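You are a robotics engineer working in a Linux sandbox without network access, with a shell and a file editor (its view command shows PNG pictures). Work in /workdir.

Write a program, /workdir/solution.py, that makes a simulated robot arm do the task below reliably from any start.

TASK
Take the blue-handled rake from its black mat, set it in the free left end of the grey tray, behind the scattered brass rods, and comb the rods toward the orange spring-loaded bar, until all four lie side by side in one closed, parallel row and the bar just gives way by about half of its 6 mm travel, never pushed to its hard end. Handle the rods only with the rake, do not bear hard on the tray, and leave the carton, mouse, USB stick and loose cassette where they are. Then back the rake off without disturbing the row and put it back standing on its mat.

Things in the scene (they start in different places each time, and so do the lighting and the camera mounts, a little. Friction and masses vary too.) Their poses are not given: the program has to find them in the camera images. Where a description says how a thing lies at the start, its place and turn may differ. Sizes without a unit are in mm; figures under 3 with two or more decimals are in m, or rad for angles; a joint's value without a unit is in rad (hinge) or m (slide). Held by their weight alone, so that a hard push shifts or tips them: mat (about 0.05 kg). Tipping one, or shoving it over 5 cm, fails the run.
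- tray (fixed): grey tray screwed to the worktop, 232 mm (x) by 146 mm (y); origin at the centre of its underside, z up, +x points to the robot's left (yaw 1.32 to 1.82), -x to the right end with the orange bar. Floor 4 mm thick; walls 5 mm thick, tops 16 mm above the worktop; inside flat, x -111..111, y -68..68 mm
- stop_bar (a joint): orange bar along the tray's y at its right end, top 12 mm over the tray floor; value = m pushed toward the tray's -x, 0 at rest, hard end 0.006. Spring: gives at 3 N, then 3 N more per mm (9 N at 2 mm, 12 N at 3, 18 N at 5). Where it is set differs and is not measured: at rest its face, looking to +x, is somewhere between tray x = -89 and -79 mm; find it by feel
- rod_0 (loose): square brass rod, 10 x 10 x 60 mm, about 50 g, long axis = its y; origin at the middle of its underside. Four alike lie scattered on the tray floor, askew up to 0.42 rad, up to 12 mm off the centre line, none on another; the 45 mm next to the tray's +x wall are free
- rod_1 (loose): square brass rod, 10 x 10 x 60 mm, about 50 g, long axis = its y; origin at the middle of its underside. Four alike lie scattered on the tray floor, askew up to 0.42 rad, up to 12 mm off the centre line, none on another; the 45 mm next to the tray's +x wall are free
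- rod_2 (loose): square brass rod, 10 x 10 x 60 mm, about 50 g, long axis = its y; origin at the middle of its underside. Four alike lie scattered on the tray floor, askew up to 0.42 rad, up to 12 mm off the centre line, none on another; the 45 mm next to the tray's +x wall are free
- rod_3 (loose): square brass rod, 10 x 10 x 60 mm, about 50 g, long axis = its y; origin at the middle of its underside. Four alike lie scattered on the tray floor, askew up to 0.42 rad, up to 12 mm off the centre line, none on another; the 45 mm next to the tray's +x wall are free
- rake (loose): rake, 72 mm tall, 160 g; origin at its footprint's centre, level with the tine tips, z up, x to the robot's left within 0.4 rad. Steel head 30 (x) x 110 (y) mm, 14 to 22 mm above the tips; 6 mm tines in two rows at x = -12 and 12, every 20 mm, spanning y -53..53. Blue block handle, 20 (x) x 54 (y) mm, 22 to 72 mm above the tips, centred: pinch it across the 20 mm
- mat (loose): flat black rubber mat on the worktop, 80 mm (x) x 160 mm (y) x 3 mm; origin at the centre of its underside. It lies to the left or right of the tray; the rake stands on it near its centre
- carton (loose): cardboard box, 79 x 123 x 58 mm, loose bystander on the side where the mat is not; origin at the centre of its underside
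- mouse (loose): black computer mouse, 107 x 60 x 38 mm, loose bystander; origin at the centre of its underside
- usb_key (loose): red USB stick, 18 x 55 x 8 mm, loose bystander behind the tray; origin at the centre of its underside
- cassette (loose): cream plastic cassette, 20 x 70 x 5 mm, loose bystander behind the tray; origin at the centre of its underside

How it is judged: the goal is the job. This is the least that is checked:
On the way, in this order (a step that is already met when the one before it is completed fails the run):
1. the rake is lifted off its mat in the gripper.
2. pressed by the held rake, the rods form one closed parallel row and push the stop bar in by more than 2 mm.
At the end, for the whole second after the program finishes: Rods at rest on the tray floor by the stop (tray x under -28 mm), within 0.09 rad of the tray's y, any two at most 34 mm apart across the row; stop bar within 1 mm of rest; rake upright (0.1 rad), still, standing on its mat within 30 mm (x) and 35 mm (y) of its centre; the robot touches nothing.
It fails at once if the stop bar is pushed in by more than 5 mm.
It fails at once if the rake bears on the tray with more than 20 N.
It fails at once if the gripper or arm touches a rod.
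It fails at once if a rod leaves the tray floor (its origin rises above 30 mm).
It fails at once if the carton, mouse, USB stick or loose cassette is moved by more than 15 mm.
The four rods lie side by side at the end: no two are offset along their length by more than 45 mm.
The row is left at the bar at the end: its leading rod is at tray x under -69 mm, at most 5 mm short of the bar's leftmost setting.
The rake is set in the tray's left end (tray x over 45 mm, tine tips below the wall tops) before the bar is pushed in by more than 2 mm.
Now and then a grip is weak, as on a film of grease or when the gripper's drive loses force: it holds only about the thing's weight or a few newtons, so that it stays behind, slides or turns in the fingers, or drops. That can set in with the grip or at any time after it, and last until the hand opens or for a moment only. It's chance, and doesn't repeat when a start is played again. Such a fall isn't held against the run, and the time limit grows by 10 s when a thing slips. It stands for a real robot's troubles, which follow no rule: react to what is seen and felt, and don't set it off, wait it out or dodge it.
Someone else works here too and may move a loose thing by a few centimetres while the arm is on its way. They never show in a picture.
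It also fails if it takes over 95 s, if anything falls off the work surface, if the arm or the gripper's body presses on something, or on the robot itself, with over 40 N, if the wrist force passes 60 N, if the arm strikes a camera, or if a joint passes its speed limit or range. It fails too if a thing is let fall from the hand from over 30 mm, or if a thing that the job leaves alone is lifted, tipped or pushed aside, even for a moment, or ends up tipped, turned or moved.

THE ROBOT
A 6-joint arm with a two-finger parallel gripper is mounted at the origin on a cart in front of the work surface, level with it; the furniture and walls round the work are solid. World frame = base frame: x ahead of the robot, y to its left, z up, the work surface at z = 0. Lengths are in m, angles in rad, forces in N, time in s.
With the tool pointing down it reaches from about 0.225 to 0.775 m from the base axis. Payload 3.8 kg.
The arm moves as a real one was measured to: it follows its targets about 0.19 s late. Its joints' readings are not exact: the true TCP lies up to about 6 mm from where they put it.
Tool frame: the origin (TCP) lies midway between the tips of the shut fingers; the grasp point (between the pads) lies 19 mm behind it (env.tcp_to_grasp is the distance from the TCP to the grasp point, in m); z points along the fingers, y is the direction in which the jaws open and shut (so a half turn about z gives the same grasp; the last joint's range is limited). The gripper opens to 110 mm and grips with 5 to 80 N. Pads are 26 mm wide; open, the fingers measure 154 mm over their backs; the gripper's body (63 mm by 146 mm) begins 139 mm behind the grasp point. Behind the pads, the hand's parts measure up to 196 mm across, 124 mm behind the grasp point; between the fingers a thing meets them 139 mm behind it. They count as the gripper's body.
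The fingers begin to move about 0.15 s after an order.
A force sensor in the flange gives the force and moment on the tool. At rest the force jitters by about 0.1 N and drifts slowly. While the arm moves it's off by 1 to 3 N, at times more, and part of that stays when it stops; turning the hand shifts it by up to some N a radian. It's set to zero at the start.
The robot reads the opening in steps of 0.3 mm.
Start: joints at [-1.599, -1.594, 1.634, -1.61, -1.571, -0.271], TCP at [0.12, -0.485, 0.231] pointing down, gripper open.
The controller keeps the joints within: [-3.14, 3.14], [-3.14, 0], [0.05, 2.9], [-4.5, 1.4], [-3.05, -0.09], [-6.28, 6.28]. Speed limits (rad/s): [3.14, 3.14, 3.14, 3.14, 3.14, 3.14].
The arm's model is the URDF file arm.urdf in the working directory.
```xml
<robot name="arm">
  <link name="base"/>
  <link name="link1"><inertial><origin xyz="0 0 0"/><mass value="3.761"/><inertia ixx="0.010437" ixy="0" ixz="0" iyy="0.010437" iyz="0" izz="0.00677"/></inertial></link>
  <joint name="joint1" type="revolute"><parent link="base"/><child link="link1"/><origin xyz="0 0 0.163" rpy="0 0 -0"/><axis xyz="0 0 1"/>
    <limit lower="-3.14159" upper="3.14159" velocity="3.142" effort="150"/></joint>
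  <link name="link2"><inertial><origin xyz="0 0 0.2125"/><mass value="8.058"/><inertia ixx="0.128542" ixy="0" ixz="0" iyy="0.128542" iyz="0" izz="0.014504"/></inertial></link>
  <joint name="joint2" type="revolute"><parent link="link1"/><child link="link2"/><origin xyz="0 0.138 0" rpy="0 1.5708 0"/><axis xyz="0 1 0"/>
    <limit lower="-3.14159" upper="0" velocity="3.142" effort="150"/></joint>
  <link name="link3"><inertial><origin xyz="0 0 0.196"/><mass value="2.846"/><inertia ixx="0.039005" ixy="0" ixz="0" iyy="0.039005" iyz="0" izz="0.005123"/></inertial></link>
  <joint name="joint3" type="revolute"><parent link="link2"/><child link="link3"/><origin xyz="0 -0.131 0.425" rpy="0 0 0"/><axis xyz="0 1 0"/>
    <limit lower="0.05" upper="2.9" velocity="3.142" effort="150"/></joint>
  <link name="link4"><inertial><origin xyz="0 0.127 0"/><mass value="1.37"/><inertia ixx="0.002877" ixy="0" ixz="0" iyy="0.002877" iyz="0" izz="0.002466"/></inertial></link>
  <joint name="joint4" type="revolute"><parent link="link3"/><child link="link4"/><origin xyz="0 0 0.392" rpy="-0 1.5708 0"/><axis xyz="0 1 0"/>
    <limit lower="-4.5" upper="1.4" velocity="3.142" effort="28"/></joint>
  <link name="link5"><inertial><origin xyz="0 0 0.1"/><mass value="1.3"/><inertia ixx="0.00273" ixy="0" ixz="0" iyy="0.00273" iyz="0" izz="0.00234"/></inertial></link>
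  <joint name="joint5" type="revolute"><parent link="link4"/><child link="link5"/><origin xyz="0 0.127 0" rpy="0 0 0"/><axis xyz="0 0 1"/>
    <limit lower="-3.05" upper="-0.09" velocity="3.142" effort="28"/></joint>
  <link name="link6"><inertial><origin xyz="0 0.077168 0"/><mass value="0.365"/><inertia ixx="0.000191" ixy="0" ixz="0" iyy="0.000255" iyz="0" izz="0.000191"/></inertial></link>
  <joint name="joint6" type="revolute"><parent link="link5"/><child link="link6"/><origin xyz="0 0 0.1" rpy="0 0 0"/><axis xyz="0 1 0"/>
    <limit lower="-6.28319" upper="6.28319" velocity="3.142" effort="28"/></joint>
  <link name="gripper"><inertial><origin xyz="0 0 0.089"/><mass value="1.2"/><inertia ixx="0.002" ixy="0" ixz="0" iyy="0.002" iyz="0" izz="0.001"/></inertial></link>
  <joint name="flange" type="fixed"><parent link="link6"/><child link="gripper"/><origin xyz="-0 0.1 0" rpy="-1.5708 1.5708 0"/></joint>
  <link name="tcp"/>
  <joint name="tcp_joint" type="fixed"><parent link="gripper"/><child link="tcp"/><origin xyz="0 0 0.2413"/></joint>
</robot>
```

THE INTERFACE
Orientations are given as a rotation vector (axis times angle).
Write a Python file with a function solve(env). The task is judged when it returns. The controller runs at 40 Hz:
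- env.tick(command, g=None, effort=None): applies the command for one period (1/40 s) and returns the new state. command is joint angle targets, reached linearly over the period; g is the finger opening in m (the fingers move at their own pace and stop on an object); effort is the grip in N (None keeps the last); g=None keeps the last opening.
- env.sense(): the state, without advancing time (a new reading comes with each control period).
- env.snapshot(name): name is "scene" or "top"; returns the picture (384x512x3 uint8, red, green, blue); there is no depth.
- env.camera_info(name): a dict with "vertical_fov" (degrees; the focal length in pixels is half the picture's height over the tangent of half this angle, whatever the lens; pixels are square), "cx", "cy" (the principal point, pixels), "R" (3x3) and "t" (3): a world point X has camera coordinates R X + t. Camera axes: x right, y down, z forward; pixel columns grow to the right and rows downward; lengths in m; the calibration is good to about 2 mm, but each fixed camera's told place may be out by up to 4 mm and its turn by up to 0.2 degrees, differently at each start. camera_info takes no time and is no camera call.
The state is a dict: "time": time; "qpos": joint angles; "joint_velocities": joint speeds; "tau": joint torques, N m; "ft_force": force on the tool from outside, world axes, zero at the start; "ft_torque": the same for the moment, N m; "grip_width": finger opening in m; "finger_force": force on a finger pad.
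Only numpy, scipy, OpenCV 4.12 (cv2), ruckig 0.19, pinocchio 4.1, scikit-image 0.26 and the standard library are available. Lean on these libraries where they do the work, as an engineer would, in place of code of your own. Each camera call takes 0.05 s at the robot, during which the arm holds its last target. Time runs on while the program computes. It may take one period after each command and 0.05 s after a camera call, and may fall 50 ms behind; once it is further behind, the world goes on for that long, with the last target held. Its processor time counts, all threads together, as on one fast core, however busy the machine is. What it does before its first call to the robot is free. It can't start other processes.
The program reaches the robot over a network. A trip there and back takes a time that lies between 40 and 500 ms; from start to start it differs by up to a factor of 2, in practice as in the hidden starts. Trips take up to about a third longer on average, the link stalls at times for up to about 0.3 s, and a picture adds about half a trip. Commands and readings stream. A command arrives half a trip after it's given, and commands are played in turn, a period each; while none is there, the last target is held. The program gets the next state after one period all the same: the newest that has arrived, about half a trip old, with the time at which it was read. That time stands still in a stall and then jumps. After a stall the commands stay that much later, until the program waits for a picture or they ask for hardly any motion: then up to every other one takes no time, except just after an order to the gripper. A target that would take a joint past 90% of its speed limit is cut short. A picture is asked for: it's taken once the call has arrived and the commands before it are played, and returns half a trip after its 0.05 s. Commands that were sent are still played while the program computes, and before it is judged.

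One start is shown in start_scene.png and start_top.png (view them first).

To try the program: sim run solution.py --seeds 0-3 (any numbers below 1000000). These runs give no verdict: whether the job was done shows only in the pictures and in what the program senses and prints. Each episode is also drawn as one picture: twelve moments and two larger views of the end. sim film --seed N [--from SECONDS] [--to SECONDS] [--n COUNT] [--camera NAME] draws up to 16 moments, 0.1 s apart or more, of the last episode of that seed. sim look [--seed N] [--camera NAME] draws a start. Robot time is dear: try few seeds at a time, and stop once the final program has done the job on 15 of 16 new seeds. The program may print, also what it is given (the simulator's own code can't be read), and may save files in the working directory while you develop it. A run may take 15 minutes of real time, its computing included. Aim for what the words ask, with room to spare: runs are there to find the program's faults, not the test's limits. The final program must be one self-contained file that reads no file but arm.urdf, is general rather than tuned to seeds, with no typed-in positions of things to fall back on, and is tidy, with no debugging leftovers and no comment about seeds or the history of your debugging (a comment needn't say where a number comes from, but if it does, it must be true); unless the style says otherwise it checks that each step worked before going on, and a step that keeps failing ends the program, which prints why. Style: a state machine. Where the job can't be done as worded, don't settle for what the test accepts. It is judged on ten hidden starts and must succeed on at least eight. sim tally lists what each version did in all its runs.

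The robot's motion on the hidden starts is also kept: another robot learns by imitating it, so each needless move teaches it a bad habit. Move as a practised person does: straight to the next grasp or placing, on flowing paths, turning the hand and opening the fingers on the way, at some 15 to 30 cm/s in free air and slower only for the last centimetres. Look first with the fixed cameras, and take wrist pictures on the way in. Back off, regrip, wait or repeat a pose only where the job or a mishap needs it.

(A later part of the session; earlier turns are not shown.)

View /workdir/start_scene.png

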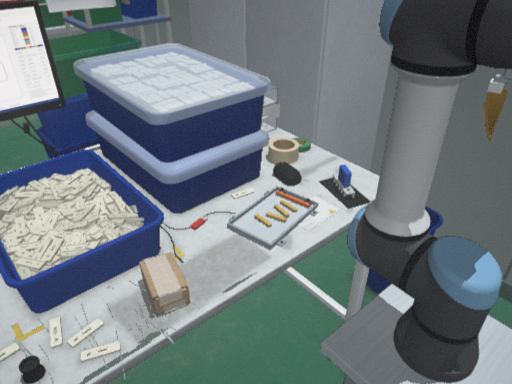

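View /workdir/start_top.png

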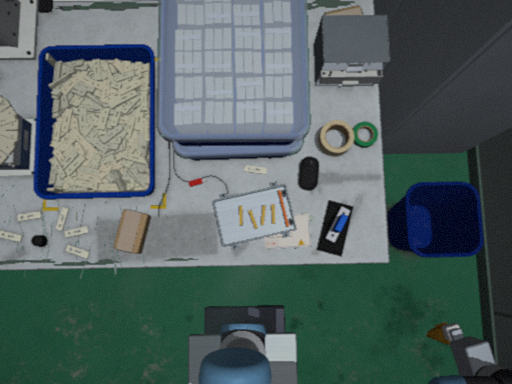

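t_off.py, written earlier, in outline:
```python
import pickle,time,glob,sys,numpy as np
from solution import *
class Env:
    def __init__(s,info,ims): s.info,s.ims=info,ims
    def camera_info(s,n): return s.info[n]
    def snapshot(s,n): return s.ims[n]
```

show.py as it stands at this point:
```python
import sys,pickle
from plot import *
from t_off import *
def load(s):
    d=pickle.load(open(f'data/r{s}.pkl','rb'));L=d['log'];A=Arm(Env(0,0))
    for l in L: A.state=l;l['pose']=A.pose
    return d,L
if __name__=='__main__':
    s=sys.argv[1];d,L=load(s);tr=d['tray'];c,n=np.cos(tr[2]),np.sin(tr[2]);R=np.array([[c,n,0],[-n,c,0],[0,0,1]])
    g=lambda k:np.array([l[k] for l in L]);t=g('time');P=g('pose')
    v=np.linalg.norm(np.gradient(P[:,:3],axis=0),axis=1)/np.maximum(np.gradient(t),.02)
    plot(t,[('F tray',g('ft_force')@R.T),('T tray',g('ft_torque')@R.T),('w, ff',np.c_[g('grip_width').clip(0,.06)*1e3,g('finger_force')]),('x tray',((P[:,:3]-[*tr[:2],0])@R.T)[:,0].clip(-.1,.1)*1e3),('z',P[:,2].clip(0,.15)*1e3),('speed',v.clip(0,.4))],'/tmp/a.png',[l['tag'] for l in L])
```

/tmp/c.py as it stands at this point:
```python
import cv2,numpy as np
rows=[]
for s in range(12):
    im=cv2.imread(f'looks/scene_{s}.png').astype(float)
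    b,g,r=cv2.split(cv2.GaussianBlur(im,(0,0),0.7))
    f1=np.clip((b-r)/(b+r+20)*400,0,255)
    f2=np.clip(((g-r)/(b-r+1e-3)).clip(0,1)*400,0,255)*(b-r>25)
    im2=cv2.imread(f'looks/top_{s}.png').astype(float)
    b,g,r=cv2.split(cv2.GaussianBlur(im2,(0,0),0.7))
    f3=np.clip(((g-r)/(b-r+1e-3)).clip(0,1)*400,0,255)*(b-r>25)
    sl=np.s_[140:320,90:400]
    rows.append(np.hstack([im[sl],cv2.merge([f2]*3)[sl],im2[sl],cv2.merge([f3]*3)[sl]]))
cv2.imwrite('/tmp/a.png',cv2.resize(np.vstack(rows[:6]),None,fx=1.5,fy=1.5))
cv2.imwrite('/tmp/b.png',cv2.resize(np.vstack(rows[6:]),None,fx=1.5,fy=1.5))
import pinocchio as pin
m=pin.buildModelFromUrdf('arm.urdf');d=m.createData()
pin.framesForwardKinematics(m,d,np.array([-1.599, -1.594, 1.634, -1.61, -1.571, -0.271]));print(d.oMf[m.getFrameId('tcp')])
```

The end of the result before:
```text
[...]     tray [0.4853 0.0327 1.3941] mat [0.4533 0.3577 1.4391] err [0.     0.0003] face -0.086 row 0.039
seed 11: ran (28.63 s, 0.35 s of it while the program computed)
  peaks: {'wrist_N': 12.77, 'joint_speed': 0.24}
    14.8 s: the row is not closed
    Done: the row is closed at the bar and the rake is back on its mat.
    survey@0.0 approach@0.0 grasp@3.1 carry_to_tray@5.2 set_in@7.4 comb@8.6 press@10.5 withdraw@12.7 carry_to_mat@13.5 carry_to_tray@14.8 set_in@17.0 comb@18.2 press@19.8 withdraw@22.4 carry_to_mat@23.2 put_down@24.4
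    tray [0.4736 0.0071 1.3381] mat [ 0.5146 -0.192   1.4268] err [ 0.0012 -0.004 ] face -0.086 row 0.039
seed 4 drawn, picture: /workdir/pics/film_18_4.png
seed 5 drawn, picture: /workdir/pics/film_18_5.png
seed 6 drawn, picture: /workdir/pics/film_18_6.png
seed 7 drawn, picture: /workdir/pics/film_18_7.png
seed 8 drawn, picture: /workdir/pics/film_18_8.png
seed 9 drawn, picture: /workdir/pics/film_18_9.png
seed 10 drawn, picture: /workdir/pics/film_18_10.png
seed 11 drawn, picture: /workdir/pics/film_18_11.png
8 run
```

```bash
cd /workdir; python3 show.py 10; cp /tmp/a.png /tmp/b.png; python3 show.py 11; cat > pics.py <<'E'
import sys,pickle,cv2,numpy as np
from t_off import *
T=[]
for s in sys.argv[1:]:
    d=pickle.load(open(f'data/r{s}.pkl','rb'))
    for p in d['pics']:
        c=Camera(Env(d['info'],0),p['name']);u=c.project(np.array([.48,(d['tray'][1]+d['mat'][1])/2,.02]))
        t=cv2.resize(cv2.getRectSubPix(p['im'],(200,125),tuple(u)),None,fx=2.4,fy=2.4,interpolation=cv2.INTER_CUBIC);cv2.putText(t,f"{s} {p['tag']} {p['t']:.1f}",(5,20),0,.7,(255,0,0),2);T.append(t)
while len(T)%4:T.append(t*0)
cv2.imwrite('/tmp/c.png',np.vstack([np.hstack(T[i:i+4]) for i in range(0,len(T),4)])[...,::-1])
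E
python3 pics.py 11 9
```

View /tmp/a.png

View /tmp/b.png

View /tmp/c.png

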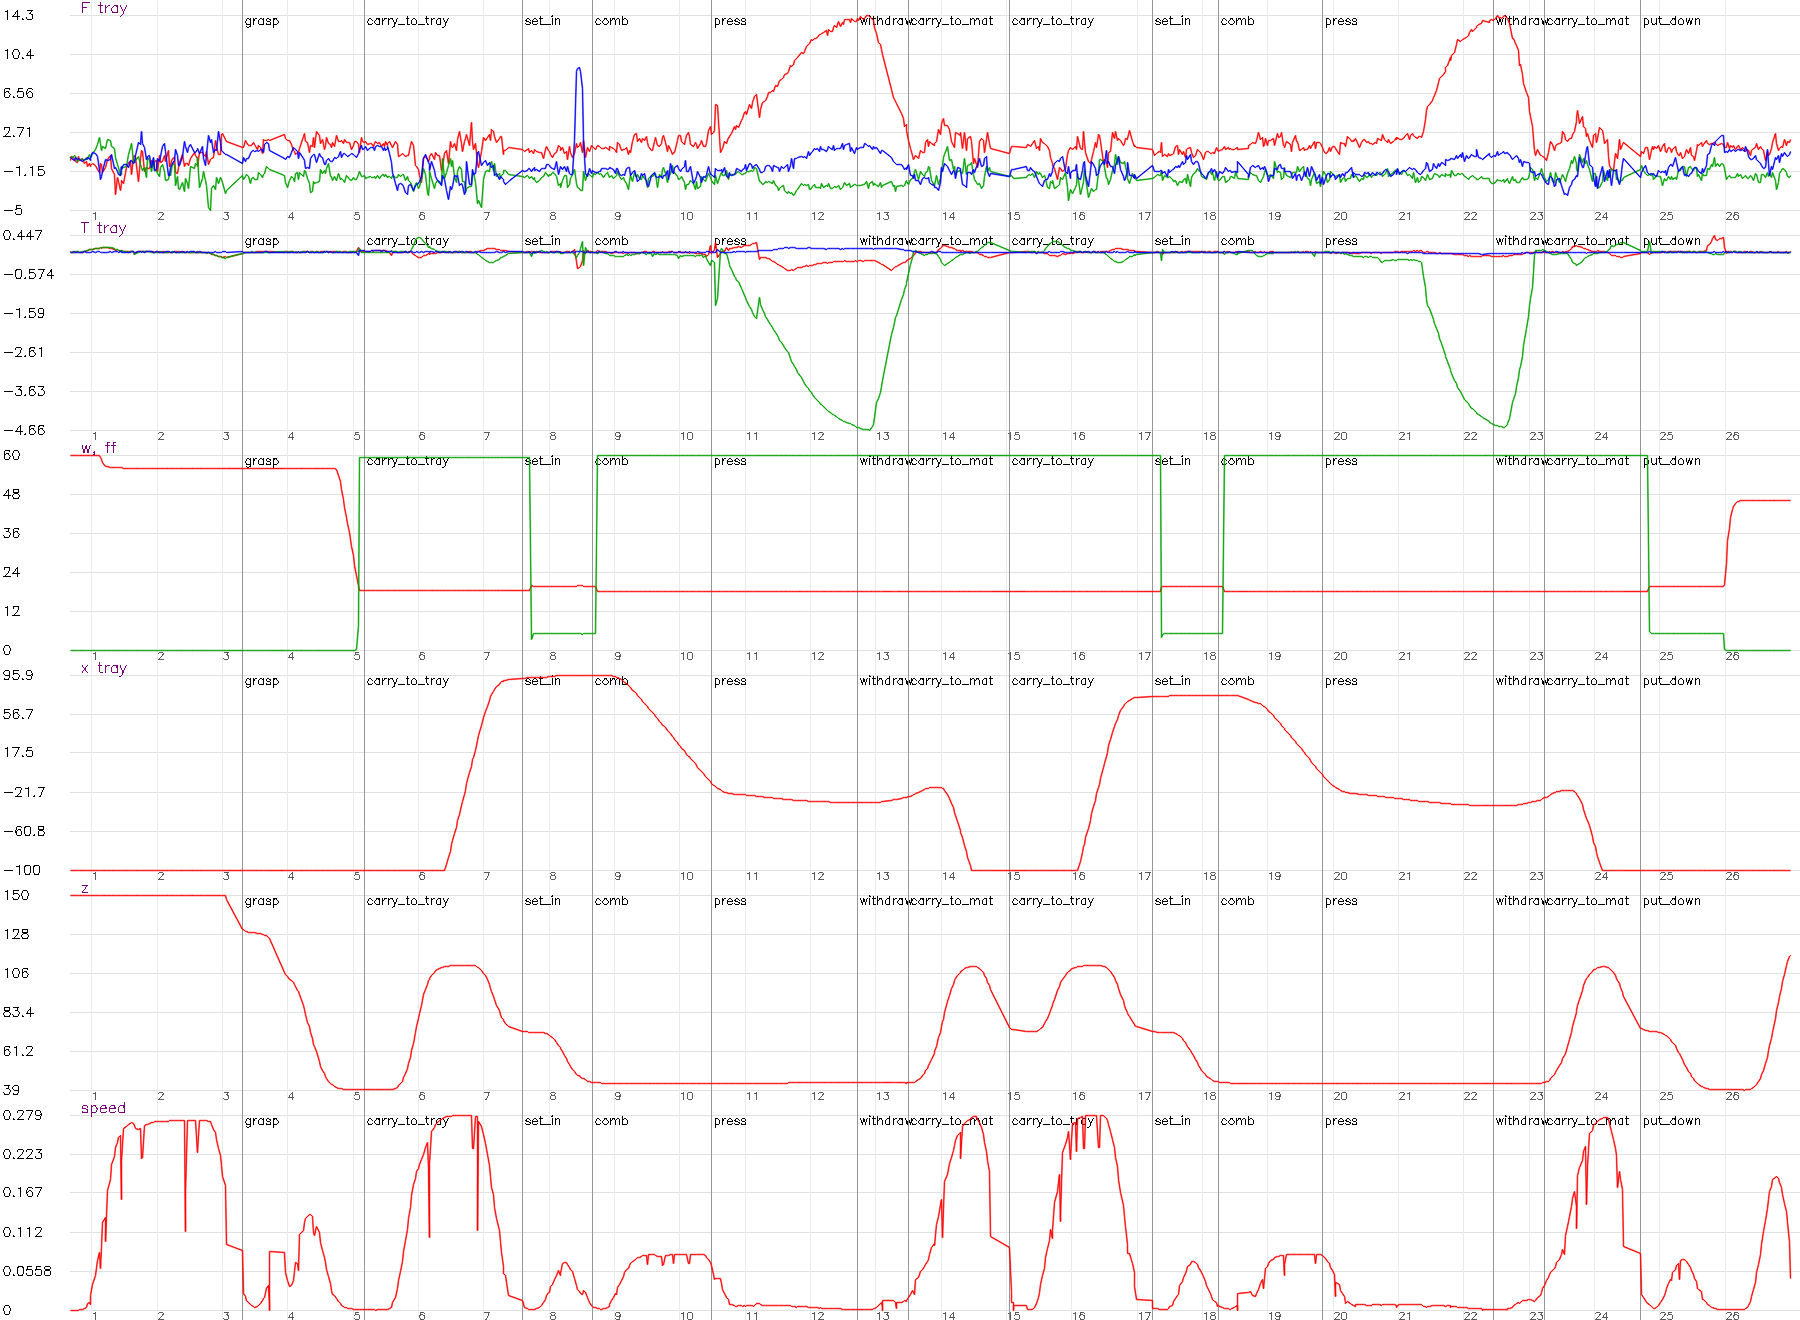

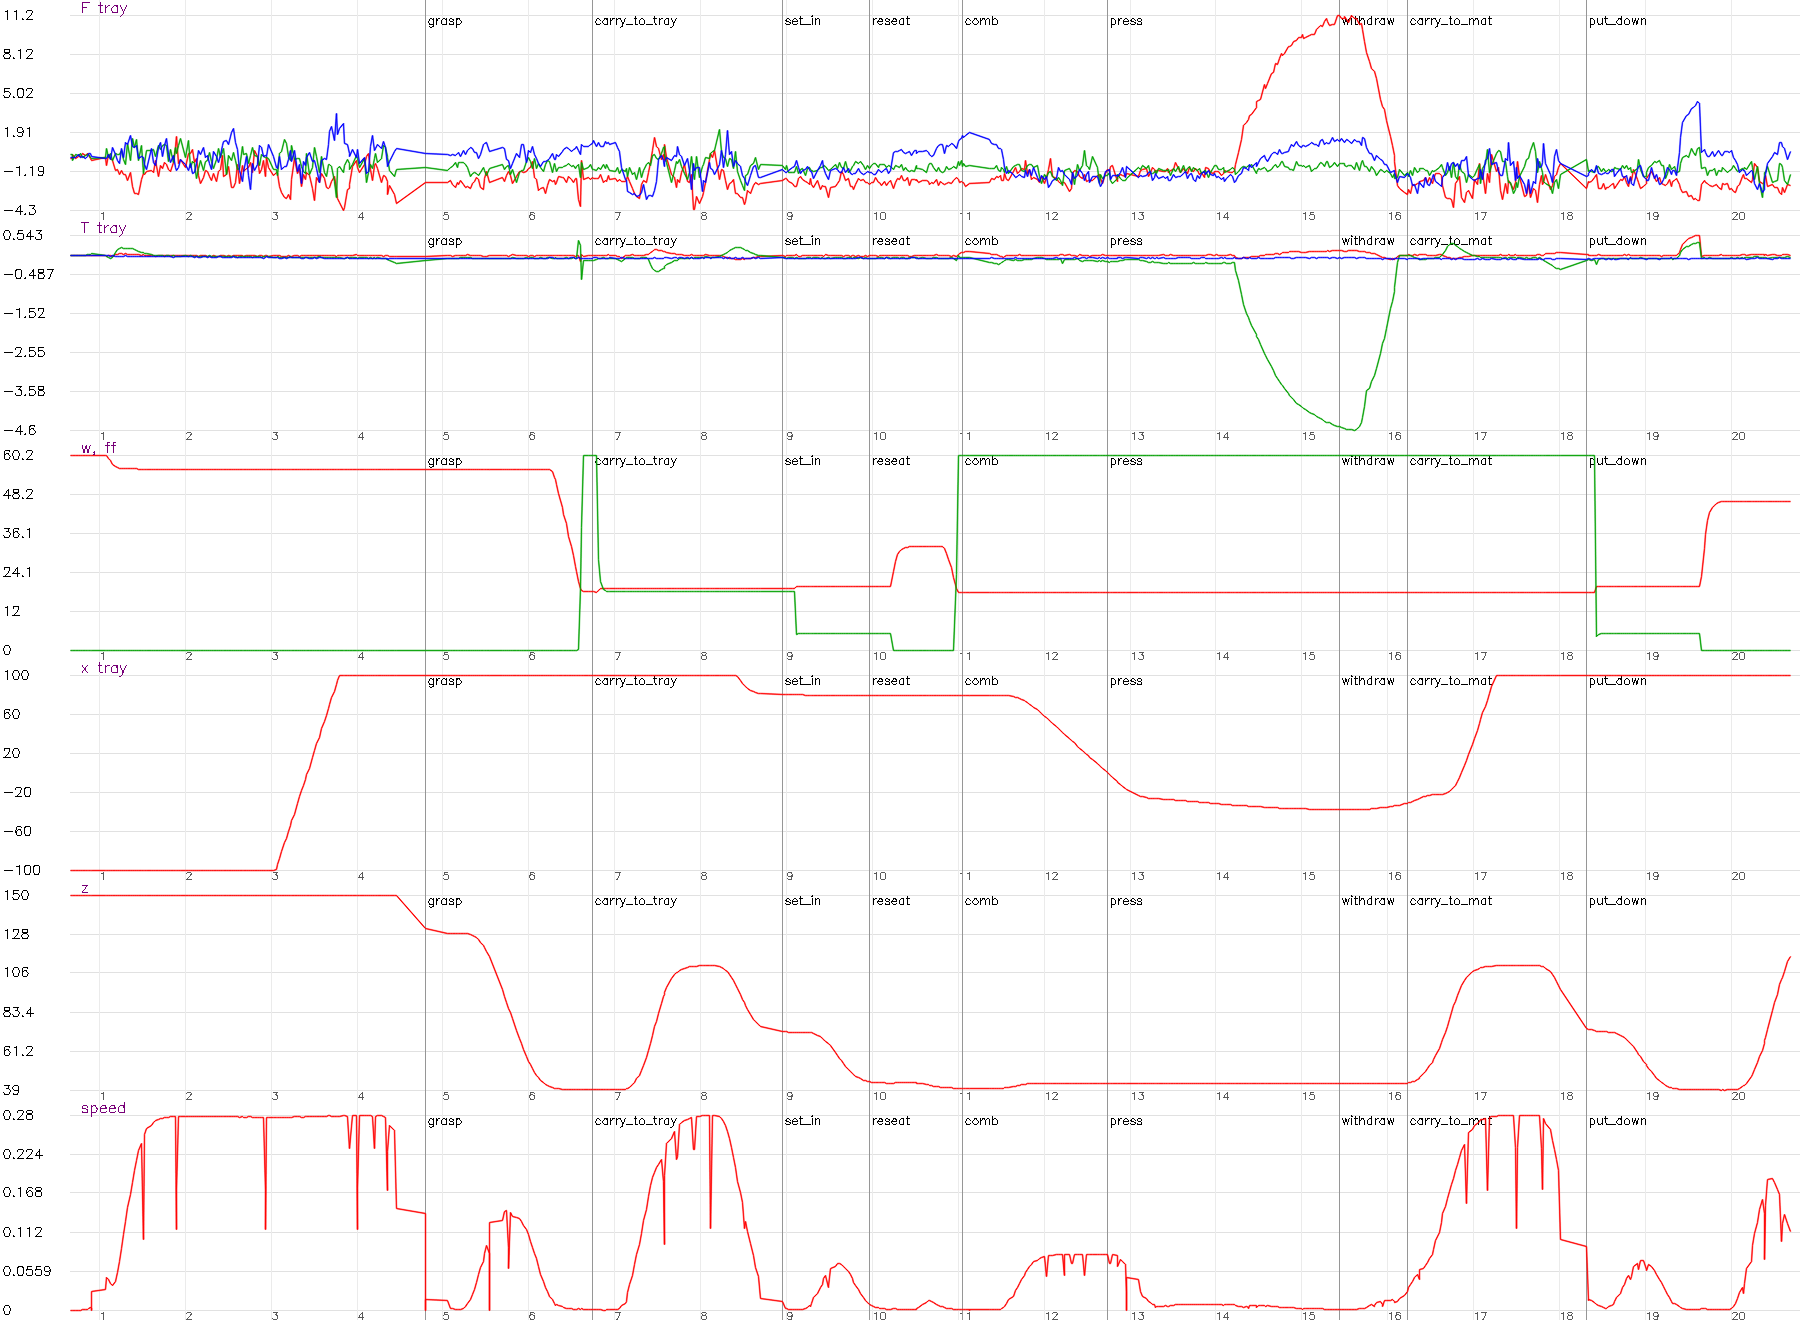

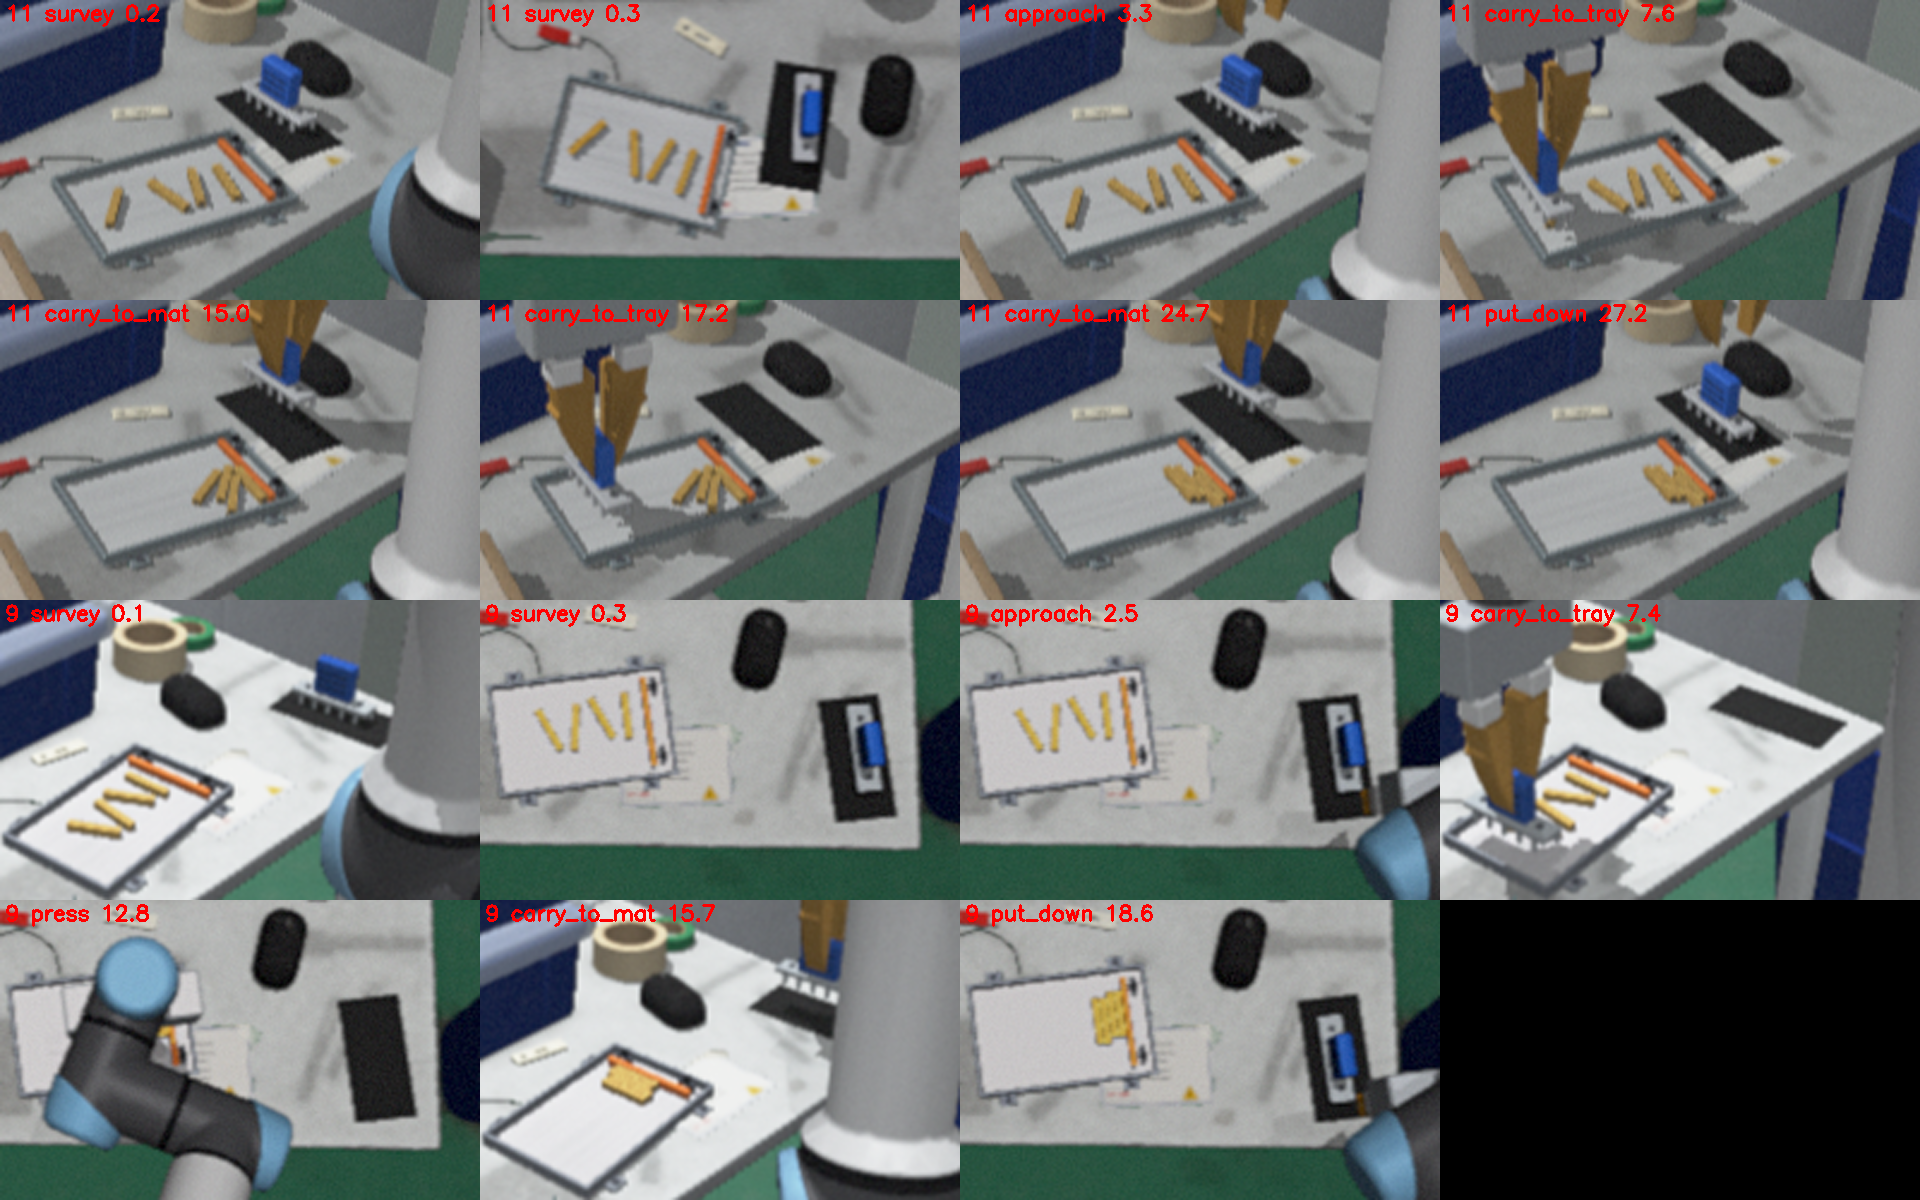

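```bash
cd /workdir; for s in $(seq 12 71); do f=$(sim look --seed $s --camera top | awk '{print $2}'); mv $f looks/top_$s.png; done
cat > /tmp/gap.py <<'E'
import sys;sys.path.insert(0,'/workdir')
from t_off import *
d=pickle.load(open('data/s2.pkl','rb'));c=Camera(Env({'top':d['top_info']},0),'top');c.eye[2]=1.35
R=[]
for s in range(72):
    im=cv2.imread(f'looks/top_{s}.png')[...,::-1].copy()
    h=spot_handle(c,im);c.mat_shade=None;m=fit_mat(c,im,h,[.024,.024,.48]) if h is not None else None
    t=spot_tray(c,im)
    if t is None or m is None: print(s,'none',t,h,m);continue
    t=fit_tray(c,im,t,[.008,.008,.04])
    G=np.stack(np.meshgrid(np.arange(.125,-.125,-.0005),np.arange(-.08,.08,.0005),[.012]),-1)[:,:,0]
    uv=c.project(place(G.reshape(-1,3),t)).reshape(*G.shape[:2],2).astype('f');o=cv2.remap(im,uv[...,0],uv[...,1],cv2.INTER_CUBIC)
    w=warmth(o);w-=np.median(w);xs=G[0,:,0];ins=(abs(G[...,1])<.06)&(abs(G[...,0])<.108);e=xs[((w>.5*np.percentile(w[ins],95))&ins).sum(0)>2].max()
    R.append((e,s,o,local(h,m),h[2]-m[2],m))
R.sort(key=lambda r:-r[0]);print([(r[1],round(111-r[0]*1e3,1)) for r in R]);print(np.abs([r[3] for r in R]).max(0),np.abs([r[4] for r in R]).max(),np.min([r[5] for r in R],0),np.max([r[5] for r in R],0))
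T=[]
for e,s,o,*_ in R[:16]:
    o=o.copy();cv2.line(o,(28,0),(28,320),(255,0,0));cv2.line(o,(118,0),(118,320),(255,0,0));cv2.putText(o,str(s),(5,20),0,.7,(0,0,255),2);T.append(o)
cv2.imwrite('/tmp/a.png',np.vstack([np.hstack(T[i:i+4]) for i in range(0,16,4)])[...,::-1])
E
python3 /tmp/gap.py | sed 's/np.float64//g'
```

View /tmp/a.png

```text
[(0, (3.0)), (3, (3.0)), (10, (3.0)), (12, (3.0)), (13, (3.0)), (17, (3.0)), (19, (3.0)), (23, (3.0)), (29, (3.0)), (34, (3.0)), (35, (3.0)), (37, (3.0)), (40, (3.0)), (41, (3.0)), (43, (3.0)), (50, (3.0)), (53, (3.0)), (57, (3.0)), (58, (3.0)), (61, (3.0)), (62, (3.0)), (66, (3.0)), (70, (3.0)), (71, (3.0)), (11, (19.5)), (54, (27.5)), (51, (33.0)), (49, (35.5)), (4, (39.0)), (68, (40.5)), (26, (43.0)), (59, (45.5)), (2, (47.0)), (1, (50.5)), (60, (53.0)), (42, (53.5)), (44, (54.0)), (36, (54.5)), (9, (55.5)), (25, (55.5)), (32, (55.5)), (55, (55.5)), (22, (56.0)), (46, (57.5)), (67, (57.5)), (64, (58.0)), (6, (58.5)), (69, (58.5)), (5, (59.0)), (38, (59.0)), (33, (59.5)), (7, (60.0)), (18, (60.0)), (30, (60.0)), (24, (60.5)), (45, (60.5)), (63, (60.5)), (28, (61.0)), (8, (61.5)), (65, (61.5)), (15, (62.5)), (52, (62.5)), (31, (63.0)), (47, (63.5)), (48, (63.5)), (14, (64.0)), (56, (64.0)), (20, (64.5)), (21, (66.0)), (16, (69.5)), (39, (74.0)), (27, (77.0))]
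[0.0157 0.0202] 0.29500000000000015 [ 0.3861 -0.4125  1.2718] [0.5625 0.3782 1.8416]
```

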